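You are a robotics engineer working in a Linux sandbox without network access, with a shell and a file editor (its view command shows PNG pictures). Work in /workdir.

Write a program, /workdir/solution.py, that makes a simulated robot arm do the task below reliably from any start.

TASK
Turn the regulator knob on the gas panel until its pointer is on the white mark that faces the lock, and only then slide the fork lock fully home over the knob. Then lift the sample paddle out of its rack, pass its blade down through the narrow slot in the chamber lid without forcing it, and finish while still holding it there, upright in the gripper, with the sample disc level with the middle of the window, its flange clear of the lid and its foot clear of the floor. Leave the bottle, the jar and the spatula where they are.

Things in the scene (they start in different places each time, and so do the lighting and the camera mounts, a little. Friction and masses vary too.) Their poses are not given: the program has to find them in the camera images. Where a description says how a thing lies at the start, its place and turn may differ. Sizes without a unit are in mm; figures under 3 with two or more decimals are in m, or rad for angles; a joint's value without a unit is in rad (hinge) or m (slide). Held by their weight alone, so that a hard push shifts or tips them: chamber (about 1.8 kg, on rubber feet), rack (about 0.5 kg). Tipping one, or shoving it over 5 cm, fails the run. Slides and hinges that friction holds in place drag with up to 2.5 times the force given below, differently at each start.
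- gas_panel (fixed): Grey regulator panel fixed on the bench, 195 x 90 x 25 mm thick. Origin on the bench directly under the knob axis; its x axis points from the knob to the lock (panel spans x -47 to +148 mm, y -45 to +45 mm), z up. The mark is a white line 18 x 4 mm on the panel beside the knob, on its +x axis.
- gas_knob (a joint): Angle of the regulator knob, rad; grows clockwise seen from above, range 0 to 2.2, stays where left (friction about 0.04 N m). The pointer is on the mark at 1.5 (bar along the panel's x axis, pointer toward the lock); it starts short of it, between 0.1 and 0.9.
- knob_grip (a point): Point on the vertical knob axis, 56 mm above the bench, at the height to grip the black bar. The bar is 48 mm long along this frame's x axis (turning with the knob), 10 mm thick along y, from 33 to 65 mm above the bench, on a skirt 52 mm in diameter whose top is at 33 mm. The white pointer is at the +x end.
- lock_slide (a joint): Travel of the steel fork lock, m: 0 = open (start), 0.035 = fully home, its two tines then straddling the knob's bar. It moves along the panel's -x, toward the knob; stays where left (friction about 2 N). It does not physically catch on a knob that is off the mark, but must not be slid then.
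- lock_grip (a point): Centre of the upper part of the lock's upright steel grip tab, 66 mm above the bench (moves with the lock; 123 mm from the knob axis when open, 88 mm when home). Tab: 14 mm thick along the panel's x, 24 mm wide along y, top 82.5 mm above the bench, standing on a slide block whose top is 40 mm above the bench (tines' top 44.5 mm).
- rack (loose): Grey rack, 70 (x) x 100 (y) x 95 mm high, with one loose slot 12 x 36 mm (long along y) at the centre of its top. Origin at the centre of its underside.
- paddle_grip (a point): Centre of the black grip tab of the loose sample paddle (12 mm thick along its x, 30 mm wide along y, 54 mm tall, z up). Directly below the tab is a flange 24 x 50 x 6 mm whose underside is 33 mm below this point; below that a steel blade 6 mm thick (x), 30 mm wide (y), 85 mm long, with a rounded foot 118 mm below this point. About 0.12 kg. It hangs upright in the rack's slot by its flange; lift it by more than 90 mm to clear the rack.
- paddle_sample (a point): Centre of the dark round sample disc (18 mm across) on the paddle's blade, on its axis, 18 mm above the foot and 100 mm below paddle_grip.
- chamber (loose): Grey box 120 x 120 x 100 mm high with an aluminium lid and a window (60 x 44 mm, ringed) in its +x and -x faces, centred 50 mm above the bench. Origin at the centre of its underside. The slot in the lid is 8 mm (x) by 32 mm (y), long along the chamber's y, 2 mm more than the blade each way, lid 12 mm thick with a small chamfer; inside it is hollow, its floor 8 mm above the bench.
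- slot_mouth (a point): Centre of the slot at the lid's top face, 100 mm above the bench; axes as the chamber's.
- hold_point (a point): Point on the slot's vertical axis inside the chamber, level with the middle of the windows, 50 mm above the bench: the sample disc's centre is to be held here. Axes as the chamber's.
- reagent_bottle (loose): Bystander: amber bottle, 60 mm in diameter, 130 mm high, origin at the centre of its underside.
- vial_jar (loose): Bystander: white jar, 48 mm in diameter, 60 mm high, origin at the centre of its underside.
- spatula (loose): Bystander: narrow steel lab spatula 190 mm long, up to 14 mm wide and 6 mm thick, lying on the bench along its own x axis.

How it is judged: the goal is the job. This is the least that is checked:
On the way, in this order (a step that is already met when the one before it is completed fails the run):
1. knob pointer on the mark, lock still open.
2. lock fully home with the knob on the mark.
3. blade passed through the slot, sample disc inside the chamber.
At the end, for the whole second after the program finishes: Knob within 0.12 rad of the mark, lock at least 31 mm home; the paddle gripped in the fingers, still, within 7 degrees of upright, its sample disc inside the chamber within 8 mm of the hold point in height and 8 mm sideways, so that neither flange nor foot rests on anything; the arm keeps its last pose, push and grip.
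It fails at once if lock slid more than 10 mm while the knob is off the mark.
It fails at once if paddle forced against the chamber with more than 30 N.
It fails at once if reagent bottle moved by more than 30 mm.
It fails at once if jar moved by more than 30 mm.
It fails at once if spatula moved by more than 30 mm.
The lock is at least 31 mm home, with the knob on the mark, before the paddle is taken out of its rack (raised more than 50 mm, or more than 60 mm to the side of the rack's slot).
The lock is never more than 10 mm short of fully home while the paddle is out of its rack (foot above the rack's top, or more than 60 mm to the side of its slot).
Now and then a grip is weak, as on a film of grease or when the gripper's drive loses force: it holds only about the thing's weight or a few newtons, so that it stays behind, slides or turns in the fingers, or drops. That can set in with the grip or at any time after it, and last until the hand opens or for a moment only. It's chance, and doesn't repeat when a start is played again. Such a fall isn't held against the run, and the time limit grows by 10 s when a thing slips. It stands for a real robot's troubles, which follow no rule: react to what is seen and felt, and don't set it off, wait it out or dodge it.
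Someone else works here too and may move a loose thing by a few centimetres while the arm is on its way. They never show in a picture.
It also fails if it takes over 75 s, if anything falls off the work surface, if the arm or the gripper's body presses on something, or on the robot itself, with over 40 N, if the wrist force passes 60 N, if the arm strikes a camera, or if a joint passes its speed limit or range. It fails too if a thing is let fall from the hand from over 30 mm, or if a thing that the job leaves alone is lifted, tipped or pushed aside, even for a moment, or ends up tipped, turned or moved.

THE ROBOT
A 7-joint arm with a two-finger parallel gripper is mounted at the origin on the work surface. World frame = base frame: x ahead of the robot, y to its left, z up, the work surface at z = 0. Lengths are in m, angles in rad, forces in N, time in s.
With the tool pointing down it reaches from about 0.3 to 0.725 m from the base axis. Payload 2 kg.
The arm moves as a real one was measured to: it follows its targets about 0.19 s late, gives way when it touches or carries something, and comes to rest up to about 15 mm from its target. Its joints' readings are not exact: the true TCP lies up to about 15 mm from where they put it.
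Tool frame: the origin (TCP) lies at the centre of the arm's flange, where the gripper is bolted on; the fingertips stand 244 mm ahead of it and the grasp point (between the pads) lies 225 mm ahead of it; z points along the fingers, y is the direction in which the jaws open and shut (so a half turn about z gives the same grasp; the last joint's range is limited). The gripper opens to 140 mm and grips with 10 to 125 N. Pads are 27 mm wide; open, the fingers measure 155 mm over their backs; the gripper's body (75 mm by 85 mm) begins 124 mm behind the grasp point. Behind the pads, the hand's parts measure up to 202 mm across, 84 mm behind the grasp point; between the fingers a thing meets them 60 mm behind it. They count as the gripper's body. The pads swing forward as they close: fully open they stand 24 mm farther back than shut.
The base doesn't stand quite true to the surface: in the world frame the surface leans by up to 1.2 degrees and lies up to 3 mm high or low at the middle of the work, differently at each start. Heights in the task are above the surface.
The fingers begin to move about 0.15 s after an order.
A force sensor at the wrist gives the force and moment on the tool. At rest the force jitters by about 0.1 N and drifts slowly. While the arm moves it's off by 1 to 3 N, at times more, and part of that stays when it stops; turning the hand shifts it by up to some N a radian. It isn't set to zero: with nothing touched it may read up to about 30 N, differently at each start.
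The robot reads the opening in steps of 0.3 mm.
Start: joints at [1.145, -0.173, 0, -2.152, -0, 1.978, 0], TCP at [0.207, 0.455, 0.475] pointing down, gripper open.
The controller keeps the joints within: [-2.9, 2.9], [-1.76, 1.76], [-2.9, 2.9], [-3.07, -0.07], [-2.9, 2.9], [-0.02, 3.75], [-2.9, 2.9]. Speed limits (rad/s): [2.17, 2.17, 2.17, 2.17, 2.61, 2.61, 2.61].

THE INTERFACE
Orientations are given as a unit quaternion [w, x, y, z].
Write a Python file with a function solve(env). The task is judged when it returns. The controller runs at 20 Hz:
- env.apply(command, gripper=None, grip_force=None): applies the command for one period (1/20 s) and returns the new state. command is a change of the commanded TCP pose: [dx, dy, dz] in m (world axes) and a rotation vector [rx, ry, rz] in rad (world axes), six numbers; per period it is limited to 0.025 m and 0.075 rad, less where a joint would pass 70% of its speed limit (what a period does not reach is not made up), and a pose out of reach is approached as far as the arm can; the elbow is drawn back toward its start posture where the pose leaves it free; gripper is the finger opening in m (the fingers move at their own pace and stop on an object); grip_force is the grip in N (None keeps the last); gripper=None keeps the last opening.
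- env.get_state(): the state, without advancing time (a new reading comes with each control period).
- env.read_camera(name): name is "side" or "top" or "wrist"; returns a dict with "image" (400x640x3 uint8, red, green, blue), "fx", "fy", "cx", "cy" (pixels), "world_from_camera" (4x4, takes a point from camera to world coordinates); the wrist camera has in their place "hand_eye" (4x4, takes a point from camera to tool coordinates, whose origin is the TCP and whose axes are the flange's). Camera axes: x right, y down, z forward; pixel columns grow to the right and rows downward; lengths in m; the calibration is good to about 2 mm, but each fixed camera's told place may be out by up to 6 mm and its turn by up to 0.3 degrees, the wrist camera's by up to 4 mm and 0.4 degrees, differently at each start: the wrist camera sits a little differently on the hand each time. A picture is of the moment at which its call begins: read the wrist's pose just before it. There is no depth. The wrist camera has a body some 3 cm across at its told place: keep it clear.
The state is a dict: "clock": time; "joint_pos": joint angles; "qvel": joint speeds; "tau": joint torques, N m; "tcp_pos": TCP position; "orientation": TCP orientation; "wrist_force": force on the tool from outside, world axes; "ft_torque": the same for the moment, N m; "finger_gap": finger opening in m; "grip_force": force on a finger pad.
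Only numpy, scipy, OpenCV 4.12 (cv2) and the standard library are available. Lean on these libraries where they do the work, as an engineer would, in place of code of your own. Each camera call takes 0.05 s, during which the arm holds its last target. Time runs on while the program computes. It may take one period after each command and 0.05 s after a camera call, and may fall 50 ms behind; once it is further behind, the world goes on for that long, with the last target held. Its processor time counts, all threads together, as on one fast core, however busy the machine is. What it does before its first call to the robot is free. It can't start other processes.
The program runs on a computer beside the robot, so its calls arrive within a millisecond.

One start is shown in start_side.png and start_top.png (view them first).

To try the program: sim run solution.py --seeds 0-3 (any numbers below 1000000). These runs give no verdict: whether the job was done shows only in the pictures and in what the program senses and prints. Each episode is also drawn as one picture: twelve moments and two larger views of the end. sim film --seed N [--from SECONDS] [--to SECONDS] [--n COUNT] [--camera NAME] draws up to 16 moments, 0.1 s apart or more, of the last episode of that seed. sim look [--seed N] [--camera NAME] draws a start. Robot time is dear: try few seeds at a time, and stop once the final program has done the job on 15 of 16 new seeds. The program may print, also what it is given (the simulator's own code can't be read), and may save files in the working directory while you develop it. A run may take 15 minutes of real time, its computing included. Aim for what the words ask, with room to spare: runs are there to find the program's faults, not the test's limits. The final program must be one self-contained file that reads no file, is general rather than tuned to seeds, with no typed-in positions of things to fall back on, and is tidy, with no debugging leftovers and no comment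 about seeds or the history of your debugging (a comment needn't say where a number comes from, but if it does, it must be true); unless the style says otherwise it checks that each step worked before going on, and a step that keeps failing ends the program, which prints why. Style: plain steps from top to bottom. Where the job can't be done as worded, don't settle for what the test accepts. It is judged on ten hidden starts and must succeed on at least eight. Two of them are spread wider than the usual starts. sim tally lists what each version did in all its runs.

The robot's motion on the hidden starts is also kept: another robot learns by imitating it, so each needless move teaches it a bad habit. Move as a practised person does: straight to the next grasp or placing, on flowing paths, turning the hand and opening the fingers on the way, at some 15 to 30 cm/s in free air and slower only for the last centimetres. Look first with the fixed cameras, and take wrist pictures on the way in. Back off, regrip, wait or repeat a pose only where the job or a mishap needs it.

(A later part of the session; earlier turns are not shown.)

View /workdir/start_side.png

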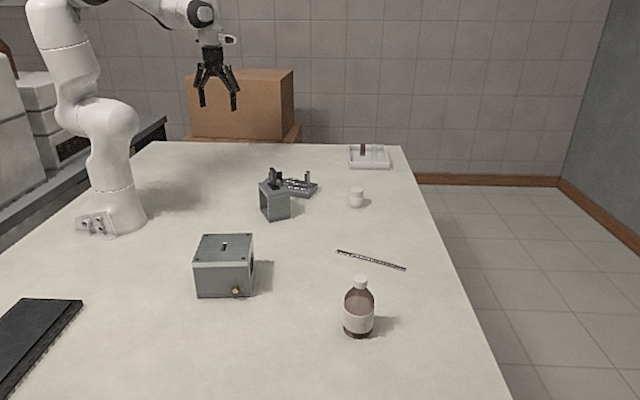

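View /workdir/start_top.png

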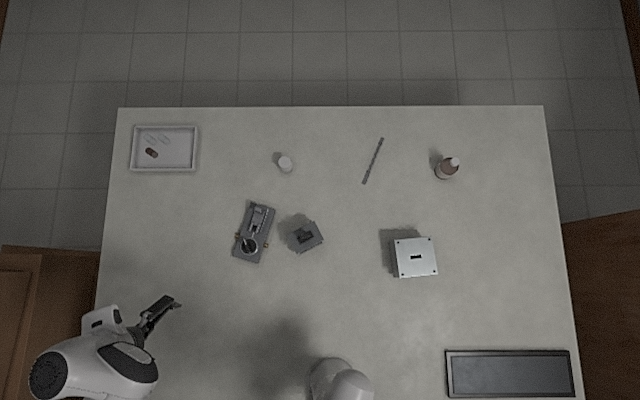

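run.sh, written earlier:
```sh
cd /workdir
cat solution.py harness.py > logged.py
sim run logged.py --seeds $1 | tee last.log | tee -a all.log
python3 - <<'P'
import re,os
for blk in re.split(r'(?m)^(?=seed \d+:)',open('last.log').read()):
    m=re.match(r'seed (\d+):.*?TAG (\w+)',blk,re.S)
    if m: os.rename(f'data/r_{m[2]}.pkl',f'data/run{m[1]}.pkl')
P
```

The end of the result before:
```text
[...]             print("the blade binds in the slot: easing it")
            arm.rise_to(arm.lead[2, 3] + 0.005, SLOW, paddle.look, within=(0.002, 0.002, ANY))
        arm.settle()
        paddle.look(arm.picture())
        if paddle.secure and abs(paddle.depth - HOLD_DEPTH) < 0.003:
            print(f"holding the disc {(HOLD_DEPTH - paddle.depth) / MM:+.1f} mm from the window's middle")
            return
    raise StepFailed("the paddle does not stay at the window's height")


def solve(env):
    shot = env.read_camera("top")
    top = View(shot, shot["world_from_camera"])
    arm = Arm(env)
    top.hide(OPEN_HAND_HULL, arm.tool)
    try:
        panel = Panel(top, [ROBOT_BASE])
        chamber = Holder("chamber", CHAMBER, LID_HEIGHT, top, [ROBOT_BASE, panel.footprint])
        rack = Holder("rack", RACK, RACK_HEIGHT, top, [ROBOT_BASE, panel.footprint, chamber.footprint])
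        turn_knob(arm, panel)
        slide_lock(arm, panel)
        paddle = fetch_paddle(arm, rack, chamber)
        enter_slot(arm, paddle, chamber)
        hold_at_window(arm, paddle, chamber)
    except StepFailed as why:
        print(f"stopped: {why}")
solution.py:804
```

```bash
cd /workdir && sed -n 1,330p solution.py
```

```bash
cd /workdir && sed -n 330,600p solution.py
```

```bash
cd /workdir && sed -n 600,900p solution.py; cat ed.py; cat run.sh; cat harness.py
```

```text
"""Set the gas knob, lock it, and hold the sample paddle at the chamber's window.

The top camera finds the panel, the rack and the chamber by matching edge models of them. The
wrist camera refines those poses on the way in, checks each step, and watches the paddle in the
fingers. Lengths are in m, except where mm are stated.
"""
from collections import deque
from itertools import product

import cv2
import numpy as np
from scipy.optimize import least_squares
from scipy.spatial.transform import Rotation

cv2.setNumThreads(1)
MM = 0.001
PERIOD = 0.05
TRIES = 4
ANY = np.inf

# The scene (m).
WORK_CENTRE, WORK_SPAN = np.array([0.48, 0, 0]), (0.3, 0.56)
ROBOT_BASE = np.zeros(3), 0.25
KNOB_HEIGHT = 0.061
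LOCK_HEIGHT, LOCK_OPEN, LOCK_TRAVEL = 0.072, 0.123, 0.035
RACK_HEIGHT, LID_HEIGHT = 0.095, 0.1
FLANGE_DROP, FOOT_DROP = 0.033, 0.118  # below the centre of the paddle's tab
HOLD_DEPTH, HANG_DEPTH = 0.068, 0.085  # of the foot: disc at the window, flange resting
OPENING = 0.056
AIM_SHIFTS = np.array([(0, 0), (0, 0), (0, 0), (2, 0), (-2, 0), (0, 2), (0, -2)]) * MM  # tries at the slot

# Motion.
FAST, MEDIUM, SLOW, TURN_SPEED = 0.24, 0.16, 0.08, 1.1
PICTURE_INTERVAL = 0.24
GAIN_P = np.array([0.4, 0.4, 0.4, 0.4, 0.4, 0.3])
GAIN_I = np.array([3.3, 3.3, 3.3, 0.5, 0.5, 2.5])
GAIN_D = np.array([0.06, 0.06, 0.06, 0.02, 0.02, 0])
FREE, ANCHORED = np.ones(6), np.eye(6)[5]  # servoed coordinates: only the yaw while gripping a fixed thing
TRIM_LIMIT = np.array([0.025] * 3 + [0.06] * 3)

# The robot.
TOOL_HAND = np.array([[1, 0, 0, 0], [0, -1, 0, 0], [0, 0, -1, 0.225], [0, 0, 0, 1]])
LINKS = [(0, 0.333, 0), (0, 0, -1), (0, 0.316, 1), (0.0825, 0, 1), (-0.0825, 0.384, -1), (0, 0, 1), (0.088, 0.107, 1)]
JOINT_STIFFNESS = np.diag([40, 30, 50, 25, 35, 25, 10])
TOOL_STIFFNESS = np.diag([410, 410, 410, 8.7, 8.7, 8.7])
JOINT_FRICTION = np.array([0, 0.8, 0, 0.9, 0.6, 0.54, 0.21])  # N m, the part that is offset in advance
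JOINT_STEP = 0.62 * PERIOD * np.array([2.17] * 4 + [2.61] * 3)
LAG = (0, 0.12, 0.2, 0.2, 0.17, 0.12, 0.08, 0.06, 0.05)


class StepFailed(Exception):
    """A step could not be completed; the message says why."""


# ---------------------------------------------------------------- poses (4x4)

def pose(x=0.0, y=0.0, z=0.0, yaw=0.0):
    c, s = np.cos(yaw), np.sin(yaw)
    return np.array([[c, -s, 0, x], [s, c, 0, y], [0, 0, 1, z], [0, 0, 0, 1.0]])


def raised(T, height):
    return pose(z=height) @ T


def apart(A, B):
    """The horizontal distance between two poses."""
    return np.linalg.norm(A[:2, 3] - B[:2, 3])


def yaw_of(T):
    return np.arctan2(T[1, 0], T[0, 0])


def bearing(T):
    return np.arctan2(T[1, 3], T[0, 3])


def wrap(angle, period=2 * np.pi):
    return (angle + period / 2) % period - period / 2


def transform(T, points):
    return points @ T[:3, :3].T + T[:3, 3]


def nudged(T, step):
    """T shifted by step[:3] and turned about its origin by step[3:], in its parent's axes."""
    out = T.copy()
    out[:3, :3] = cv2.Rodrigues(np.array(step[3:], float))[0] @ T[:3, :3]
    out[:3, 3] += step[:3]
    return out


def pitch(angle):
    return nudged(pose(), (0, 0, 0, 0, angle, 0))


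def step_between(A, B):
    """The step that nudges A onto B."""
    turn = Rotation.from_matrix(B[:3, :3] @ A[:3, :3].T).as_rotvec()
    return np.r_[B[:3, 3] - A[:3, 3], turn]


# ---------------------------------------------------------------- edge models
# A model is an array of edge points. Each has a place, a direction along the edge, a
# direction out of the shape, the shade of the inside against the outside, and the normals
# of the faces that meet there: it is on the outline when just one of them faces the camera.
# Shapes are given in mm.

EDGE = np.dtype([("at", float, 3), ("along", float, 3), ("out", float, 3),
                 ("faces", float, (2, 3)), ("shade", float)])
DARK, LIGHT, EITHER = 1, -1, 0
AXES = np.eye(3)
FLAT = (AXES[2], -AXES[2])


def spread(low, high, spacing):
    count = max(2, round((high - low) / spacing))
    return low + (high - low) * (np.arange(count) + 0.5) / count


def box(x, y, z, shade, spacing):
    spans, points = (x, y, z), []
    for i, j, k in ((0, 1, 2), (1, 2, 0), (2, 0, 1)):
        for side_j, side_k in np.ndindex(2, 2):
            faces = AXES[j] * (2 * side_j - 1), AXES[k] * (2 * side_k - 1)
            corner = AXES[j] * spans[j][side_j] + AXES[k] * spans[k][side_k]
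            points += [((corner + AXES[i] * s) * MM, AXES[i], sum(faces), faces, shade)
                       for s in spread(*spans[i], spacing)]
    return np.array(points, EDGE)


def rectangle(x, y, z, shade, spacing):
    spans = (x, y)
    return np.array([((AXES[i] * s + AXES[1 - i] * spans[1 - i][side] + AXES[2] * z) * MM,
                      AXES[i], AXES[1 - i] * (2 * side - 1), FLAT, shade)
                     for i, side in np.ndindex(2, 2) for s in spread(*spans[i], spacing)], EDGE)


def circle(centre, radius, shade, count, facing=AXES):
    frames = [(facing @ pose(yaw=2 * np.pi * i / count)[:3, :3]).T for i in range(count)]
    return np.array([((centre + radius * out) * MM, along, out, (normal, -normal), shade)
                     for out, along, normal in frames], EDGE)


def sight_crosses(eye, points, boxes):
    """For each point, whether the line from the eye through it meets one of the boxes (mm)."""
    boxes = np.reshape(boxes, (-1, 1, 3, 2)) * MM
    reach = (boxes - eye[:, None]) / (points - eye + 1e-12)[:, :, None]
    return (reach.min(3).max(2) < reach.max(3).min(2)).any(0)


def fingertip_reach(gap):
    """How far (mm) the fingertips stand ahead of the TCP at an opening (mm)."""
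    return np.interp(gap, [0, 25, 50, 80, 110, 140], [244, 243.8, 242, 237.5, 230, 220])


def finger_boxes(gap):
    """Boxes (mm, tool frame) around the parts of the hand that hide things from the wrist camera."""
    tip, half = fingertip_reach(gap), gap / 2
    side = [((-13.3, 14), (half - 0.5, half + 8), (tip - 70, tip - 3)),
            ((-16, 16), (half - 2, half + 17), (tip - 95, tip - 58)),
            ((-19, 19), (half - 12, half + 50), (tip - 115, tip - 92)),
            ((-21, 21), (0, half + 60), (90, tip - 112))]
    return side + [(x, (-y[1], -y[0]), z) for x, y, z in side]


OPEN_PADS = np.r_[box((-12.75, 12.75), (70, 77), (180, 216.6), DARK, 2),
                  box((-12.75, 12.75), (-77, -70), (180, 216.6), DARK, 2)]
OPEN_PADS = OPEN_PADS[OPEN_PADS["at"][:, 2] > 0.181]
OPEN_HAND_HULL = [((-45, 45), (-110, 110), (-150, 150)), ((-30, 30), (-95, 95), (150, 235))]
PANEL = np.r_[rectangle((-47, 148), (-45, 45), 23, EITHER, 8),
              circle((0, 0, 33), 26, DARK, 32),
              circle((0, 0, 27), 31, LIGHT, 20),
              rectangle((32, 50), (-2, 2), 25.3, LIGHT, 4)]
POINTER = rectangle((5, 23), (-1.9, 1.9), 65.3, LIGHT, 1.5)
LOCK = np.r_[rectangle((48, 82), (8, 16), 44.5, EITHER, 3),
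             rectangle((48, 82), (-16, -8), 44.5, EITHER, 3),
             rectangle((116, 130), (-12, 12), 82.5, EITHER, 3)]
PADDLE = np.r_[box((-6, 6), (-15, 15), (-27, 27), DARK, 3), box((-12, 12), (-25, 25), (-33, -27), DARK, 2)]
PADDLE_CORE = [((-5.5, 5.5), (-14.5, 14.5), (-28, 26.5)), ((-11.5, 11.5), (-24.5, 24.5), (-32.5, -27.5))]
RACK = np.r_[box((-35, 35), (-50, 50), (0, 95), EITHER, 7),
             rectangle((-12, 12), (-25, 25), 99, DARK, 4)]
FLANGE = box((-11.6, 11.6), (-24.9, 24.9), (-30, -27.3), DARK, 1)
FLANGE = FLANGE[FLANGE["at"][:, 0] < 0]
DISC = circle((-3.2, 0, -100), 9, DARK, 40, facing=np.array([[0, 0, -1], [0, 1, 0], [1, 0, 0]]))
PADDLE_HULL = [((-13.5, 13.5), (-27, 27), (-34, 27)), ((-4, 4), (-16, 16), (-119, -33))]
CHAMBER = np.concatenate([rectangle((-60, 60), (-60, 60), 100, EITHER, 12),
                          rectangle((-6, 6), (-18, 18), 100, DARK, 4),
                          *(circle((x, y, 101), 3.9, DARK, 14) for x, y in product((-50, 50), repeat=2))])


# ---------------------------------------------------------------- pictures

class View:
    """One picture, with the camera's pose and, for the wrist camera, the hand that blocks it."""

    def __init__(self, shot, camera, tool=None, gap=None):
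        grey = cv2.cvtColor(shot["image"], cv2.COLOR_RGB2GRAY).astype(np.float32)
        self.shade = cv2.GaussianBlur(np.sqrt(grey), (0, 0), 0.7)
        self.shade *= 0.68 / np.ptp(np.percentile(self.shade[::4, ::4], (1, 50)))
        self.K = np.array([[shot["fx"], 0, shot["cx"]], [0, shot["fy"], shot["cy"]], [0, 0, 1]])
        self.P = self.K @ np.linalg.inv(camera)[:3]
        self.eye, self.tool = np.array(camera)[:3, 3], tool
        self.clear = np.zeros(grey.shape, np.uint8)
        self.clear[4:-4, 4:-4] = 1
        if tool is not None:
            self.hide(finger_boxes(gap / MM), tool)

    def hide(self, boxes, T):
        """Ignore the parts of the picture that the boxes (mm) at T cover."""
        for spans in boxes:
            corners = self.project(T, np.array(list(product(*spans))) * MM)
            cv2.fillConvexPoly(self.clear, cv2.convexHull(np.rint(corners).astype(np.int32)), 0)

    def project(self, T, points):
        rays = transform(self.P @ T, points)
        return rays[:, :2] / np.maximum(rays[:, 2:], 1e-3)

    def outline(self, model, T, solids=()):
        """The points of a model at T that should show as edges in this picture."""
        eye = transform(np.linalg.inv(T), self.eye)
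        facing = np.einsum("nfk,nk->nf", model["faces"], eye - model["at"]) > 0
        model = model[facing[:, 0] != facing[:, 1]]
        u, v = self.project(T, model["at"]).clip(0, np.array(self.clear.shape[::-1]) - 1).astype(int).T
        return model[(self.clear[v, u] > 0) & ~sight_crosses(eye, model["at"], solids)]

    def contrast(self, edges, T, offsets):
        """Pixels, outward normals, and the contrast of the expected sign at offsets along them."""
        pixels = self.project(T, edges["at"])
        along = self.project(T, edges["at"] + MM * edges["along"]) - pixels
        along /= np.linalg.norm(along, axis=1, keepdims=True) + 1e-12
        normals = along[:, ::-1] * [1, -1]
        out = self.project(T, edges["at"] + MM * edges["out"]) - pixels
        normals *= np.sign(np.sum(normals * out, axis=1, keepdims=True))

        def sample(across, aside):
            at = (pixels + aside * along)[:, None] + (offsets + across)[:, None] * normals[:, None]
            return cv2.remap(self.shade, at.astype(np.float32), None, cv2.INTER_LINEAR,
                             borderMode=cv2.BORDER_REPLICATE)

        rise = np.mean([sample(0.8, aside) - sample(-0.8, aside) for aside in (-1, 0, 1)], axis=0)
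        shade = edges["shade"][:, None]
        return pixels, normals, np.where(shade == EITHER, abs(rise), shade * rise)

    def support(self, model, T, solids=(), level=0.03):
        """How much of the model's visible outline is there in the picture, from 0 to 1."""
        edges = self.outline(model, T, solids)
        if len(edges) < 10:
            return 0.0
        contrast = self.contrast(edges, T, np.array([-0.5, 0, 0.5]))[2].max(1).clip(0)
        return float(np.mean(contrast ** 2 / (contrast ** 2 + level ** 2)))

    def fit(self, model, T, freedom, solids=(), reaches=(5, 3, 2)):
        """T refined so that the outline lies on the picture's edges.

        freedom is how far T may be off along and about each of its own axes; reaches are the
        distances (pixels) within which edges are looked for, round by round.
        """
        freedom, x = np.array(freedom), np.zeros(6)

        def placed(x):
            return T @ nudged(np.eye(4), x * freedom)

        for reach in reaches:
            current = placed(x)
            edges = self.outline(model, current, solids)
            if len(edges) < 10:
                break
            offsets = np.arange(-reach, reach + 0.1, 0.25)
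            pixels, normals, contrast = self.contrast(edges, current, offsets)
            contrast = cv2.GaussianBlur(contrast, (7, 1), 1.5)
            best = (contrast / (1 + (1.5 * offsets / reach) ** 2)).argmax(1)
            weight = np.clip(contrast.max(1) / 0.05, 0, 1) * (best > 0) * (best < len(offsets) - 1)
            found = pixels + offsets[best, None] * normals

            def misfit(change):
                across = np.sum((self.project(placed(x + change), edges["at"]) - found) * normals, 1)
                return np.r_[weight * across / (1 + (5 * across / reach) ** 2) ** 0.25, x + change]

            x = x + least_squares(misfit, np.zeros(6), method="lm", ftol=3e-3, max_nfev=50).x
        return placed(x)

    def search(self, model, centre, span, yaws, cell, avoid=()):
        """The upright pose within span (x, y) of centre whose outline matches the picture best.

        The picture is rectified onto the plane of each level edge, so that trying all places
        at once is a sum of shifted maps of edge direction.
        """
        model = model[model["along"][:, 2] == 0]
        blur = 0.4 * cell * self.K[0, 0] / np.linalg.norm(self.eye - centre - model["at"].mean(0))
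        crisp = cv2.GaussianBlur(self.shade, (0, 0), blur) - cv2.GaussianBlur(self.shade, (0, 0), 2 + 3 * blur)
        picture = np.where(self.clear, crisp, np.float32(np.nan))
        margin = int(np.linalg.norm(model["at"][:, :2], axis=1).max() / cell) + 2
        nx, ny = (2 * round(s / cell) + 1 for s in span)
        corner = centre[:2] - cell * np.array([nx // 2, ny // 2])
        levels = np.round(model["at"][:, 2], 3)
        slopes, maps = {}, {}
        for level in set(levels):
            plane = np.array([[cell, 0, corner[0] - margin * cell], [0, cell, corner[1] - margin * cell],
                              [0, 0, centre[2] + level], [0, 0, 1]])
            flat = cv2.warpPerspective(picture, self.P @ plane, (nx + 2 * margin, ny + 2 * margin),
                                       flags=cv2.INTER_LINEAR | cv2.WARP_INVERSE_MAP, borderValue=np.nan)
            gx, gy = (np.nan_to_num(cv2.Sobel(flat, -1, i, 1 - i, scale=0.25)) for i in (1, 0))
            size = cv2.magnitude(gx, gy) + 1e-6
            slopes[level] = gx / size, gy / size, size ** 2 / (size ** 2 + 0.025 ** 2)

        def response(level, sector, shade):
            if (level, sector, shade) not in maps:
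                ux, uy, strength = slopes[level]
                angle = sector * np.pi / 12
                agree = cv2.addWeighted(ux, np.cos(angle), uy, np.sin(angle), 0)
                agree = agree * agree * agree * strength
                maps[level, sector, shade] = abs(agree) if shade == EITHER else (shade * agree).clip(-0.2)
            return maps[level, sector, shade]

        barred = np.zeros((ny, nx), np.float32)
        for place, radius in avoid:
            cv2.circle(barred, np.rint((place[:2] - corner) / cell).astype(int), round(radius / cell), -1e3, -1)
        best_score, best = -np.inf, None
        for yaw in yaws:
            turn = pose(yaw=yaw)
            cells = np.rint(transform(turn, model["at"])[:, :2] / cell).astype(int) + margin
            out = transform(turn, model["out"])
            sectors = np.rint(np.arctan2(out[:, 1], out[:, 0]) * 12 / np.pi) % 24
            total = barred.copy()
            for (i, j), *key in zip(cells.tolist(), levels.tolist(), sectors.tolist(), model["shade"].tolist()):
                total += response(*key)[j:j + ny, i:i + nx]
            _, score, _, peak = cv2.minMaxLoc(total)
```

```text
            _, score, _, peak = cv2.minMaxLoc(total)
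            if score > best_score:
                best_score, best = score, pose(*(corner + cell * np.array(peak)), centre[2], yaw)
        return best


# ---------------------------------------------------------------- things

class Thing:
    """A thing on the bench: found in the top picture, then followed with the wrist camera."""

    loose = True

    def __init__(self, name, model, top, symmetry, avoid):
        self.name, self.model, self.centre = name, model, model["at"].mean(0)
        yaws = np.arange(-symmetry / 2, symmetry / 2, np.radians(6))
        T = top.search(model, WORK_CENTRE, WORK_SPAN, yaws, 0.003, avoid)
        self.T = top.fit(model, T, (0.01, 0.01, 0, 0, 0, 0.1), reaches=(2, 1.5))
        if top.support(model, self.T) < 0.5:
            raise StepFailed(f"the top camera does not show the {name}")
        self.footprint = transform(self.T, self.centre), 0.08
        self.seen = False
        self.leeway = 0  # widens the search and lowers the bar while the thing is not found

    def at(self, x=0.0, y=0.0, z=0.0, yaw=0.0):
        """The upright pose at a point of the thing."""
        return pose(*transform(self.T, np.array([x, y, z])), yaw_of(self.T) + yaw)

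    def look(self, view):
        """Update the pose from a wrist picture; says whether the thing was recognised."""
        if len(view.outline(self.model, self.T)) < 0.25 * len(self.model):
            return False
        level = self.at(*self.centre) @ pose(*-self.centre)
        T, support = level, 0.0
        if self.seen:
            T = view.fit(self.model, level, (0.003, 0.003, 0.002, 0.008, 0.008, 0.004))
            if abs(T[2, 3] - level[2, 3]) > 0.005:  # things stay on the bench
                T = view.fit(self.model, level, (0.003, 0.003, 0.0005, 0.008, 0.008, 0.004))
            support = view.support(self.model, T)
        if support < 0.6 or self.loose:
            yaws = yaw_of(level) + 0.06 * (np.arange(-5, 6) if self.loose else np.arange(-1, 2))
            found = view.search(self.model, level[:3, 3], [0.07 + 0.01 * self.leeway] * 2, yaws, 0.002)
            if support < 0.6 or np.linalg.norm(step_between(T, found) * (1, 1, 0, 0, 0, 0.05)) > 0.004:
                found = view.fit(self.model, found, (0.02, 0.02, 0.006, 0.008, 0.008, 0.1))
                rival = view.support(self.model, found)
                if rival > max(support + 0.04, 0.57 - 0.015 * self.leeway):
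                    T, support = found, rival
        self.seen = support > (0.48 if self.loose else 0.4)
        if self.seen:
            self.T, self.leeway = T, 0
        return self.seen


class Panel(Thing):
    """The gas panel, with the knob's angle short of the mark and the lock's travel."""

    loose = False

    def __init__(self, top, avoid):
        super().__init__("gas panel", PANEL, top, 2 * np.pi, avoid)
        self.knob = self.find_pointer(top)

    def find_pointer(self, view):
        return max(np.arange(-0.7, 1.55, 0.06), key=lambda a: view.support(POINTER, self.T @ pose(yaw=a), level=0.15))

    def read_lock(self, view):
        return max(np.arange(-3, 40, 0.5) * MM, key=lambda d: view.support(LOCK, self.T @ pose(x=-d), level=0.15))

    def look(self, view):
        if not super().look(view):
            return False
        knob = view.fit(POINTER, self.T @ pose(yaw=self.find_pointer(view)), (0.002, 0.002, 0, 0, 0, 0.2))
        if len(view.outline(POINTER, knob)) < 0.6 * len(POINTER) or view.support(POINTER, knob) < 0.6:
            return False
        self.knob = wrap(yaw_of(knob) - yaw_of(self.T))
        return True


class Holder(Thing):
    """The rack or the chamber: a box with a slot in its top, in which the paddle can hang."""

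    def __init__(self, name, model, height, top, avoid):
        super().__init__(name, model, top, np.pi, avoid)
        self.height = height
        self.hangs = deque([np.zeros(6)], maxlen=7)

    def mouth(self):
        return self.at(z=self.height)

    def paddle_grip(self):
        return nudged(raised(self.mouth(), FLANGE_DROP), np.median(self.hangs, axis=0))

    def look_at_paddle(self, view):
        """Like look(), and also find how the paddle hangs in the slot, if it does."""
        if not self.look(view):
            return False
        centred = raised(self.mouth(), FLANGE_DROP)
        T = view.fit(PADDLE, centred, (0.002, 0.002, 0, 0, 0, 0.05), PADDLE_CORE, (7, 4, 2))
        if view.support(PADDLE, T, PADDLE_CORE) < 0.42:
            return False
        self.hangs.append(step_between(centred, T))
        return True


class Carried:
    """The paddle in the fingers, gripped across its width so that the camera sees its disc."""

    def __init__(self, arm, holder):
        self.arm, self.holder = arm, holder
        x, _, z = transform(np.linalg.inv(arm.hand), holder.paddle_grip()[:3, 3])
        self.in_hand = self.gripped = pose(x, 0, z)
        self.disc_row, self.misses = None, 0

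    @property
    def slid(self):
        return abs(self.in_hand[2, 3] - self.gripped[2, 3])

    @property
    def lost(self):
        return self.arm.gap < 0.02 or self.misses >= 3

    @property
    def secure(self):
        turned = abs(step_between(pose(), self.in_hand)[4])
        return not (self.lost or self.arm.grip_is_weak or self.slid > 0.007 or turned > 0.08)

    @property
    def foot(self):
        return transform(self.in_hand, np.array([0, 0, -FOOT_DROP]))

    @property
    def depth(self):
        """How far the foot is below the top of the holder."""
        return self.holder.mouth()[2, 3] - transform(self.arm.hand, self.foot)[2]

    def hand_for(self, depth):
        """The hand pose that puts the blade in line with the slot, its foot at a depth."""
        lean = np.clip(step_between(pose(), self.in_hand), -0.03, 0.03) * (0, 0, 0, 1, 1, 0)
        return self.holder.mouth() @ nudged(pose(), lean) @ pose(z=FOOT_DROP - depth) @ np.linalg.inv(self.in_hand)

    def find_disc(self, view, T):
        """The pixel row of the disc's centre, or None. Bars such as the slot are filtered out."""
        rim = view.project(T, DISC["at"])
        column = round(rim[:, 0].mean())
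        flange_row = round(view.project(T, FLANGE["at"])[:, 1].min())
        strip = view.shade[flange_row - 50:flange_row - 1, column - 17:column + 18]
        fine = np.ones((9 * 8, 33 * 8), np.float32)
        cv2.fillConvexPoly(fine, np.rint((rim - rim.mean(0) + (16.5, 4.5)) * 8).astype(np.int32), 0)
        spot = cv2.GaussianBlur(cv2.resize(fine, (33, 9), interpolation=cv2.INTER_AREA), (0, 0), 0.6)
        plain = cv2.matchTemplate(strip, spot, cv2.TM_CCOEFF_NORMED)
        barless = cv2.matchTemplate(*(a - a.mean(1, keepdims=True) for a in (strip, spot)), cv2.TM_CCOEFF_NORMED)
        _, score, _, (_, row) = cv2.minMaxLoc(0.3 * plain + 0.7 * barless)
        return flange_row - 46 + row if score > 0.72 else None

    def look(self, view):
        """Update the paddle's pose in the hand, then the holder's pose.

        Changing light shifts the flange's edge as much as a small slide does, so the height is
        re-estimated only when the grip was felt to falter or the paddle has clearly moved.
        """
        if self.lost:
            return False
        hand = view.tool @ TOOL_HAND
        row = self.find_disc(view, hand @ self.in_hand) if self.depth < 0.012 else None

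        def slid_by(drop):
            T = raised(hand @ self.in_hand, -drop)
            if row is None:
                return T
            level, tilted = (view.project(U, DISC["at"])[:, 1].mean() for U in (T, T @ pitch(0.01)))
            return T @ pitch(0.01 * (row - level) / (tilted - level))

        drops = np.arange(-8, 30, 2) * MM
        supports = np.array([view.support(FLANGE, slid_by(drop), level=0.1) for drop in drops])
        jumped = supports.max() > supports[abs(drops) < 0.007].max() + 0.2
        slipping = (jumped or self.arm.grip_faltered or self.gripped[0, 3] - self.in_hand[0, 3] > 0.0025
                    or (None not in (row, self.disc_row) and abs(row - self.disc_row) > 1 and self.depth < -0.004))
        model, tilt = (FLANGE, 0) if row is None else (np.r_[FLANGE, DISC], 0.03)
        across, height = (0, 0.005) if slipping else (0.001, 0)
        T = view.fit(model, slid_by(drops[supports.argmax()] if slipping else 0),
                     (across, 0.0003, height, 0.03 * tilt, tilt, 0.004), reaches=(3, 2))
        self.misses = 0 if view.support(FLANGE, T) > 0.4 else self.misses + 1
        if not self.misses:
            self.in_hand, self.disc_row = np.linalg.inv(hand) @ T, row
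            self.arm.tip = self.foot
        view.hide(PADDLE_HULL, T)
        return self.holder.look(view)


# ---------------------------------------------------------------- the arm

def jacobian(joints):
    T, axes, origins = np.eye(4), [], []
    for (a, d, twist), angle in zip(LINKS, joints):
        T = T @ nudged(np.eye(4), (a, 0, 0, twist * np.pi / 2, 0, 0)) @ pose(z=d, yaw=angle)
        axes.append(T[:3, 2])
        origins.append(T[:3, 3])
    return np.hstack([np.cross(axes, T[:3, 3] - origins), axes]).T


def mean_pose(poses, weights=None):
    T = np.average(poses, axis=0, weights=weights)
    u, _, vt = np.linalg.svd(T[:3, :3])
    T[:3, :3] = u @ vt
    return T


class Arm:
    """Moves the hand (origin between the pads, z up when the fingers point down) on smooth paths.

    A lead point runs straight from goal to goal; its moving average is the path, so corners are
    rounded and moves flow into each other. Joint friction is offset in advance, and the error that
    remains is integrated away.
    """

    def __init__(self, env):
        self.env, self.state = env, env.get_state()
        self.target, self.lead = self.tool, self.hand
        self.leads = deque([self.lead] * 6, maxlen=6)
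        self.path = deque([self.lead] * len(LAG), maxlen=len(LAG))
        self.wrist_forces = deque([self.state["wrist_force"]], maxlen=8)
        self.pad_forces = deque(maxlen=6)
        self.trim, self.last_error, self.sense = np.zeros(6), np.zeros(6), np.zeros(7)
        self.servo, self.tip = FREE, np.zeros(3)
        self.opening, self.grip_force = OPENING, 40
        self.picture_time = self.command_time = -np.inf
        self.elapsed = PERIOD
        self.hand_eye = self.locate_camera()

    def locate_camera(self):
        """The wrist camera's pose on the hand, corrected by where it sees the open pads."""
        shot = self.env.read_camera("wrist")
        view = View(shot, shot["hand_eye"])
        pads = view.fit(OPEN_PADS, pose(), [0.003] * 6, reaches=(16, 8, 4, 2))
        if view.support(OPEN_PADS, pads) < 0.6:
            print("the pads are not clearly seen: using the wrist camera's told pose")
            return np.array(shot["hand_eye"])
        return np.linalg.inv(pads) @ shot["hand_eye"]

    @property
    def tool(self):
        T = pose(*self.state["tcp_pos"])
        T[:3, :3] = Rotation.from_quat(self.state["orientation"], scalar_first=True).as_matrix()
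        return T

    @property
    def hand(self):
        return self.tool @ TOOL_HAND

    @property
    def gap(self):
        return self.state["finger_gap"]

    @property
    def grip_faltered(self):
        return any(force < 0.65 * self.grip_force for force in self.pad_forces)

    @property
    def grip_is_weak(self):
        return all(force < 0.65 * self.grip_force for force in self.pad_forces)

    def picture(self):
        self.state = self.env.get_state()
        self.picture_time = self.state["clock"]
        return View(self.env.read_camera("wrist"), self.tool @ self.hand_eye, self.tool, self.gap)

    def force_gauge(self):
        """A function that gives the change of the wrist force from now on."""
        zero = np.mean(self.wrist_forces, axis=0)
        return lambda: self.state["wrist_force"] - zero
```

```text

    def error(self, goal):
        """Shift of the working tip and turn of the hand that are still needed to be at goal."""
        tip = pose(*self.tip)
        return step_between(self.hand @ tip, goal @ tip)

    def tick(self, goal=None, speed=SLOW, look=None):
        """One control period toward goal(); says whether the lead point is there."""
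        if look and self.state["clock"] - self.picture_time > PICTURE_INTERVAL:
            look(self.picture())
        self.state = self.env.get_state()
        late = self.state["clock"] - self.command_time > 1.5 * PERIOD
        self.command_time, self.elapsed = self.state["clock"], (1 + late) * PERIOD
        if late:
            self.path.appendleft(self.path[0])
        for _ in range(1 + late):
            step = step_between(self.lead, goal() if goal else self.lead)
            swing = bearing(nudged(self.lead, step)) - bearing(self.lead)
            turn = max(np.linalg.norm(step[3:]), abs(step[5] - swing))
            periods = max(np.linalg.norm(step[:3]) / speed, turn / TURN_SPEED) / PERIOD
            self.lead = nudged(self.lead, step / max(periods, 1))
            self.leads.append(self.lead)
        self.send()
        return periods <= 1

    def feedback(self):
        """PID correction toward where the hand should be by now, faded out at speed."""
        expected = mean_pose(self.path, LAG)
        behind = step_between(expected, self.path[0]) / ([0.02] * 3 + [0.08] * 3)
        gain = self.servo / (1 + behind ** 2)
        error = self.error(expected)
        rate, self.last_error = (error - self.last_error) / self.elapsed, error
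        self.trim += PERIOD * gain * GAIN_I * error / (1 + behind[:2] @ behind[:2])
        self.trim = self.trim.clip(-TRIM_LIMIT, TRIM_LIMIT)
        return self.trim + gain * (GAIN_P * error + GAIN_D * rate)

    def send(self):
        """Command the next point of the path."""
        offset = self.feedback()
        self.path.appendleft(mean_pose(self.leads))
        aim = self.path[0] @ TOOL_HAND
        J = jacobian(self.state["joint_pos"])
        to_joints = np.linalg.pinv(J)
        elbow = PERIOD * (np.eye(7) - to_joints @ J) @ self.state["qvel"]
        advance = to_joints @ step_between(self.path[1] @ TOOL_HAND, aim) + elbow
        self.sense = np.clip(self.sense + advance / 0.004, -1, 1)
        offset += J @ np.linalg.solve(JOINT_STIFFNESS + J.T @ TOOL_STIFFNESS @ J, JOINT_FRICTION * self.sense)

        command = step_between(self.target, nudged(aim, offset))
        command /= max(1, np.linalg.norm(command[:3]) / 0.024, np.linalg.norm(command[3:]) / 0.074,
                       np.max(abs(to_joints @ command) / JOINT_STEP))
        self.target = nudged(self.target, command)
        self.state = self.env.apply(command, self.opening, self.grip_force)
        self.wrist_forces.append(self.state["wrist_force"])
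        self.pad_forces.append(self.state["grip_force"])

    def halt(self):
        """Give up the rest of the path, and stop pressing down or pushing on a fixed thing."""
        self.lead = self.path[0].copy()
        yielding = slice(0 if self.servo is ANCHORED else 2, 3)
        self.lead[yielding, 3] = self.hand[yielding, 3]
        for trail in (self.leads, self.path):
            trail.extend([self.lead] * len(trail))
        self.last_error = self.error(self.lead)

    def move(self, goal, speed, look=None, stop=None, within=None):
        """Head for goal(); False if stop() cut the move short.

        Without `within` this returns while the hand is still under way, so that the next move
        flows on from it; with it, once the hand has come that close (sideways, in height,
        in yaw) or has had time to.
        """
        waited = close = 0
        while waited < 45:
            waited += self.tick(goal, speed, look)
            if stop and stop():
                self.halt()
                return False
            error = self.error(goal())
            near = within and np.all(np.abs([np.hypot(*error[:2]), error[2], error[5]]) < within)
            close = close + 1 if near else 0
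            if waited and (within is None or close >= 2):
                break
        return True

    def rise_to(self, height, speed, look=None, stop=None, within=None):
        goal = raised(self.lead, height - self.lead[2, 3])
        return self.move(lambda: goal, speed, look, stop, within)

    def settle(self):
        """Let the hand come to rest."""
        places = []
        while len(places) < 3 or (len(places) < 20 and np.linalg.norm(places[-1] - places[-3]) > 0.0003):
            self.tick()
            places.append(self.hand[:3, 3])

    def grip(self, force):
        """Close the fingers and return the gap at which they stop."""
        self.opening, self.grip_force, self.servo = 0.0, force, ANCHORED
        gaps = [self.gap]
        while len(gaps) < 30 and (len(gaps) < 6 or gaps[-3] - gaps[-1] > 0.0005):
            self.tick()
            gaps.append(self.gap)
        self.pad_forces.extend([self.state["grip_force"]] * self.pad_forces.maxlen)
        return self.gap

    def release(self):
        self.opening = OPENING
        for _ in range(30):
            self.tick()
            if self.gap > OPENING - 0.008:
                break
        self.servo, self.tip = FREE, np.zeros(3)


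# ---------------------------------------------------------------- the steps

GRIP_OFFSET = pose(x=0.002)  # keeps the flange's edge in the wrist camera's sight


def confirm(arm, thing, look, what):
    """Return a wrist picture in which look() succeeds, searching ever more widely for the thing."""
    for _ in range(8):
        view = arm.picture()
        if look(view):
            return view
        thing.leeway += 1
        arm.tick()
    raise StepFailed(f"the wrist camera does not find {what}")


def reach_down(arm, thing, look, goal, height, what):
    """Bring the open fingers over goal() and down to it, correcting the aim on the way."""
    def above():
        return raised(goal(), height)

    for _ in range(TRIES):
        if apart(arm.lead, goal()) > 0.006:
            arm.move(above, FAST, look)
        if not thing.seen:
            confirm(arm, thing, look, what)
            continue
        force, planned = arm.force_gauge(), goal()
        if arm.move(goal, SLOW, look, lambda: force()[2] > 10 or apart(planned, goal()) > 0.01,
                    within=(0.003, 0.003, 0.03)):
            return
        print(f"bumped, or {what} moved: approaching again")
        arm.rise_to(above()[2, 3], MEDIUM, look)
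    raise StepFailed(f"the fingers do not get down to {what}")


def turn_knob(arm, panel):
    for _ in range(TRIES):
        reach_down(arm, panel, panel.look, lambda: panel.at(z=KNOB_HEIGHT, yaw=panel.knob), 0.05, "the knob")
        if 0.005 < arm.grip(40) < 0.018:
            arm.move(lambda: panel.at(z=KNOB_HEIGHT), SLOW, within=(ANY, ANY, 0.025))
        arm.release()
        confirm(arm, panel, panel.look, "the knob's pointer")
        print(f"knob {panel.knob:+.3f} rad from the mark")
        if abs(panel.knob) < 0.06:
            return
    raise StepFailed("the knob's pointer does not come onto the mark")


def slide_lock(arm, panel):
    travel = 0.0
    arm.move(lambda: panel.at(x=0.04, z=LOCK_HEIGHT), MEDIUM)
    for _ in range(TRIES):
        arm.move(lambda: panel.at(x=LOCK_OPEN - travel, z=LOCK_HEIGHT), MEDIUM, panel.look,
                 within=(0.003, 0.004, 0.04))
        arm.grip(40)
        force, homeward, start = arm.force_gauge(), -panel.T[:3, 0], arm.hand[:3, 3]

        def at_stop():
            return travel + (arm.hand[:3, 3] - start) @ homeward > LOCK_TRAVEL + MM or -force() @ homeward > 14

        # The arm gives way, so it has to aim well beyond the stop.
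        arm.move(lambda: panel.at(x=LOCK_OPEN - LOCK_TRAVEL - 0.06, z=LOCK_HEIGHT), 0.07, stop=at_stop)
        arm.halt()
        arm.release()
        travel = panel.read_lock(confirm(arm, panel, panel.look, "the lock"))
        print(f"lock {travel / MM:.1f} mm home, knob {panel.knob:+.3f} rad from the mark")
        if abs(panel.knob) > 0.1:
            raise StepFailed("the knob has left the mark")
        if travel > LOCK_TRAVEL - 0.002:
            return
    raise StepFailed("the lock does not slide home")


def grip_paddle(arm, holder):
    """Grip the paddle where it hangs."""
    for _ in range(TRIES):
        reach_down(arm, holder, holder.look_at_paddle, lambda: holder.paddle_grip() @ GRIP_OFFSET, 0.08, "the paddle")
        if 0.026 < arm.grip(60) < 0.033:
            arm.servo = FREE
            return Carried(arm, holder)
        arm.release()
        confirm(arm, holder, holder.look_at_paddle, "the paddle")
    raise StepFailed("the fingers do not close on the paddle's tab")


def let_hang(arm, paddle):
    """After a slip, rest the paddle on its flange and let go, ready for a fresh grip."""
    holder, force = paddle.holder, arm.force_gauge()
    print(f"poor grip ({arm.state['grip_force']:.0f} N, slid {paddle.slid / MM:.0f} mm): regripping at the {holder.name}")
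    if not paddle.lost:
        arm.move(lambda: paddle.hand_for(HANG_DEPTH), SLOW, paddle.look, lambda: paddle.lost or force()[2] > 6,
                 within=(ANY, 0.002, ANY))
    if not paddle.lost and paddle.depth < HANG_DEPTH - 0.02:
        raise StepFailed(f"the paddle jams in the {holder.name}, so it cannot be let go")
    arm.release()
    holder.hangs.clear()
    confirm(arm, holder, holder.look_at_paddle, f"the paddle in the {holder.name}: it has dropped")


def fetch_paddle(arm, rack, chamber):
    """Lift the paddle out of its rack and carry it over the chamber."""
    arm.rise_to(0.16, FAST)
    for _ in range(TRIES):
        paddle = grip_paddle(arm, rack)
        if arm.rise_to(arm.lead[2, 3] + HANG_DEPTH + 0.05, MEDIUM, paddle.look,
                       lambda: paddle.lost or (not paddle.secure and paddle.depth > 0.035)):
            paddle.holder = chamber
            if arm.move(lambda: paddle.hand_for(-0.04), FAST, paddle.look, lambda: paddle.lost):
                return paddle
            paddle.holder = rack
        let_hang(arm, paddle)
    raise StepFailed("the paddle keeps slipping out of the fingers")


def enter_slot(arm, paddle, chamber):
    """Feed the foot into the slot. A paddle lost here may hang in it, so the next step looks."""
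    for shift in AIM_SHIFTS:
        if not (chamber.seen or paddle.lost):
            confirm(arm, chamber, paddle.look, "the chamber")
        force = arm.force_gauge()

        def blocked():
            return paddle.lost or force()[2] > 5

        if arm.move(lambda: paddle.hand_for(-0.006) @ pose(*shift), 0.05, paddle.look, blocked, (0.0016, ANY, 0.025)):
            planned = chamber.mouth()
            arm.move(lambda: paddle.hand_for(0.025) @ pose(*shift), 0.035, paddle.look,
                     lambda: blocked() or apart(planned, chamber.mouth()) > 0.005, (ANY, 0.014, ANY))
        if paddle.lost or paddle.depth > 0.008:
            return
        print("the foot met the lid, or the chamber moved: aiming again")
        arm.rise_to(paddle.hand_for(-0.02)[2, 3], SLOW, paddle.look, within=(ANY, 0.008, ANY))
    raise StepFailed("the blade does not go into the slot")


def hold_at_window(arm, paddle, chamber):
    """Lower the disc to the middle of the window; a poor grip is renewed with the flange on the lid."""
    for _ in range(TRIES):
        if not paddle.secure:
            let_hang(arm, paddle)
            paddle = grip_paddle(arm, chamber)
        force = arm.force_gauge()
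        if not arm.move(lambda: paddle.hand_for(HOLD_DEPTH), 0.06, paddle.look,
                        lambda: paddle.lost or force()[2] > 8, (0.004, 0.0015, ANY)) and not paddle.lost:
            print("the blade binds in the slot: easing it")
            arm.rise_to(arm.lead[2, 3] + 0.005, SLOW, paddle.look, within=(0.002, 0.002, ANY))
        arm.settle()
        paddle.look(arm.picture())
        if paddle.secure and abs(paddle.depth - HOLD_DEPTH) < 0.003:
            print(f"holding the disc {(HOLD_DEPTH - paddle.depth) / MM:+.1f} mm from the window's middle")
            return
    raise StepFailed("the paddle does not stay at the window's height")


def solve(env):
    shot = env.read_camera("top")
    top = View(shot, shot["world_from_camera"])
    arm = Arm(env)
    top.hide(OPEN_HAND_HULL, arm.tool)
    try:
        panel = Panel(top, [ROBOT_BASE])
        chamber = Holder("chamber", CHAMBER, LID_HEIGHT, top, [ROBOT_BASE, panel.footprint])
        rack = Holder("rack", RACK, RACK_HEIGHT, top, [ROBOT_BASE, panel.footprint, chamber.footprint])
        turn_knob(arm, panel)
        slide_lock(arm, panel)
        paddle = fetch_paddle(arm, rack, chamber)
        enter_slot(arm, paddle, chamber)
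        hold_at_window(arm, paddle, chamber)
    except StepFailed as why:
        print(f"stopped: {why}")
class Ed:
    def __init__(s): s.t=open('/workdir/solution.py').read()
    def r(s,a,b):
        assert s.t.count(a)==1,(s.t.count(a),a); s.t=s.t.replace(a,b)
    def between(s,a,b,new):
        i=s.t.index(a);j=s.t.index(b,i) if b else len(s.t); s.t=s.t[:i]+new+s.t[j:]
    def save(s): open('/workdir/solution.py','w').write(s.t)
cd /workdir
cat solution.py harness.py > logged.py
sim run logged.py --seeds $1 | tee last.log | tee -a all.log
python3 - <<'P'
import re,os
for blk in re.split(r'(?m)^(?=seed \d+:)',open('last.log').read()):
    m=re.match(r'seed (\d+):.*?TAG (\w+)',blk,re.S)
    if m: os.rename(f'data/r_{m[2]}.pkl',f'data/run{m[1]}.pkl')
P

import pickle as _pk, traceback as _tb
_solve=solve
TOUCH=True
FAULTS=[]
class _Env:
    def __init__(s,e): s.e=e;s.log=[];s.pics=[];s.ev=[];s.arm=None
    def get_state(s): return s.e.get_state()
    def apply(s,c,g=None,f=None):
        a=s.arm;H=a.hand
        if FAULTS and g==0 and a.state['grip_force']>15 and eval(FAULTS[0][0],globals(),dict(a=a,z=H[2,3],gap=a.gap,vz=(a.path[0]-a.path[2])[2,3],v=apart(a.path[0],a.path[4]),w=abs(a.state['qvel'][6]))): s.n,s.g=FAULTS.pop(0)[1:];print('FAULT at %.1f'%a.state['clock'])
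        if getattr(s,'n',0)>0: s.n-=1;g=s.g
        st=s.e.apply(c,g,f);a=s.arm;s.log.append(dict(st,cmd=np.array(c),g=g,ref=a.path[0],exp=list(a.path),trim=a.trim.copy(),tip=a.tip));return st
    def read_camera(s,n):
        st=s.e.get_state();r=s.e.read_camera(n);s.pics.append((n,st,r));return r
def solve(env):
    E=_Env(env);ai=Arm.__init__;tl=Thing.look
    def init(s,e): E.arm=s;ai(s,e)
    def look(s,v,*a):
        r=tl(s,v,*a);E.ev.append((len(E.pics)-1,s.name,r,s.T.copy()));return r
    cl=Carried.look
    def clook(s,v):
        r=cl(s,v);E.ev.append((len(E.pics)-1,'held d%.0f trk%.1f m%d %s'%(s.depth*1e3,(s.in_hand[2,3]-s.gripped[2,3])*1e3,s.misses,(step_between(pose(),s.in_hand)*1e3).round(1)),None,s.in_hand));return r
    Carried.look=clook
    Arm.__init__=init;Thing.look=look
    try:
        _solve(E)
        a=E.arm;print('done at %.1f'%a.state['clock'])
        if TOUCH and .026<a.gap<.033:
            H=a.hand
            for _ in range(20): a.state=E.apply(np.zeros(6))
            print('drift',(step_between(H,a.hand)*1e3).round(1));z=a.hand[2,3];f=a.force_gauge();a.halt();a.rise_to(z-.03,.012,None,lambda:f()[2]>2.5);print('flange was %.1f above lid'%((z-a.hand[2,3])*1e3))
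    except Exception: print(_tb.format_exc())
    finally:
        try:
            for n in ('wrist','side','top'): E.read_camera(n)
        except BaseException: pass
        tag="%08x"%(int(abs(E.pics[0][2]['world_from_camera'][0][3])*1e9)%2**32);print('TAG',tag)
        _pk.dump(dict(log=E.log,pics=[(n,st,dict(r,image=cv2.imencode('.jpg',r['image'],[1,97])[1])) for n,st,r in E.pics],ev=E.ev,he=E.arm.hand_eye),open(f'/workdir/data/r_{tag}.pkl','wb'))
        L=E.log;w=[(round(s['clock'],2),round(s['grip_force']),round(s['finger_gap']*1e3,1)) for i,s in enumerate(L) if i>10 and s['g']==0 and all(l['g']==0 for l in L[i-10:i]) and s['grip_force']<35]
        z=[float(e[1].split('trk')[1].split()[0]) for e in E.ev if 'held' in e[1]]
        if z: print('trk',min(z),max(z),[e[1] for e in E.ev if 'held' in e[1]][-1])
        if w: print('WEAK',len(w),w[0],w[len(w)//2],w[-1])
```

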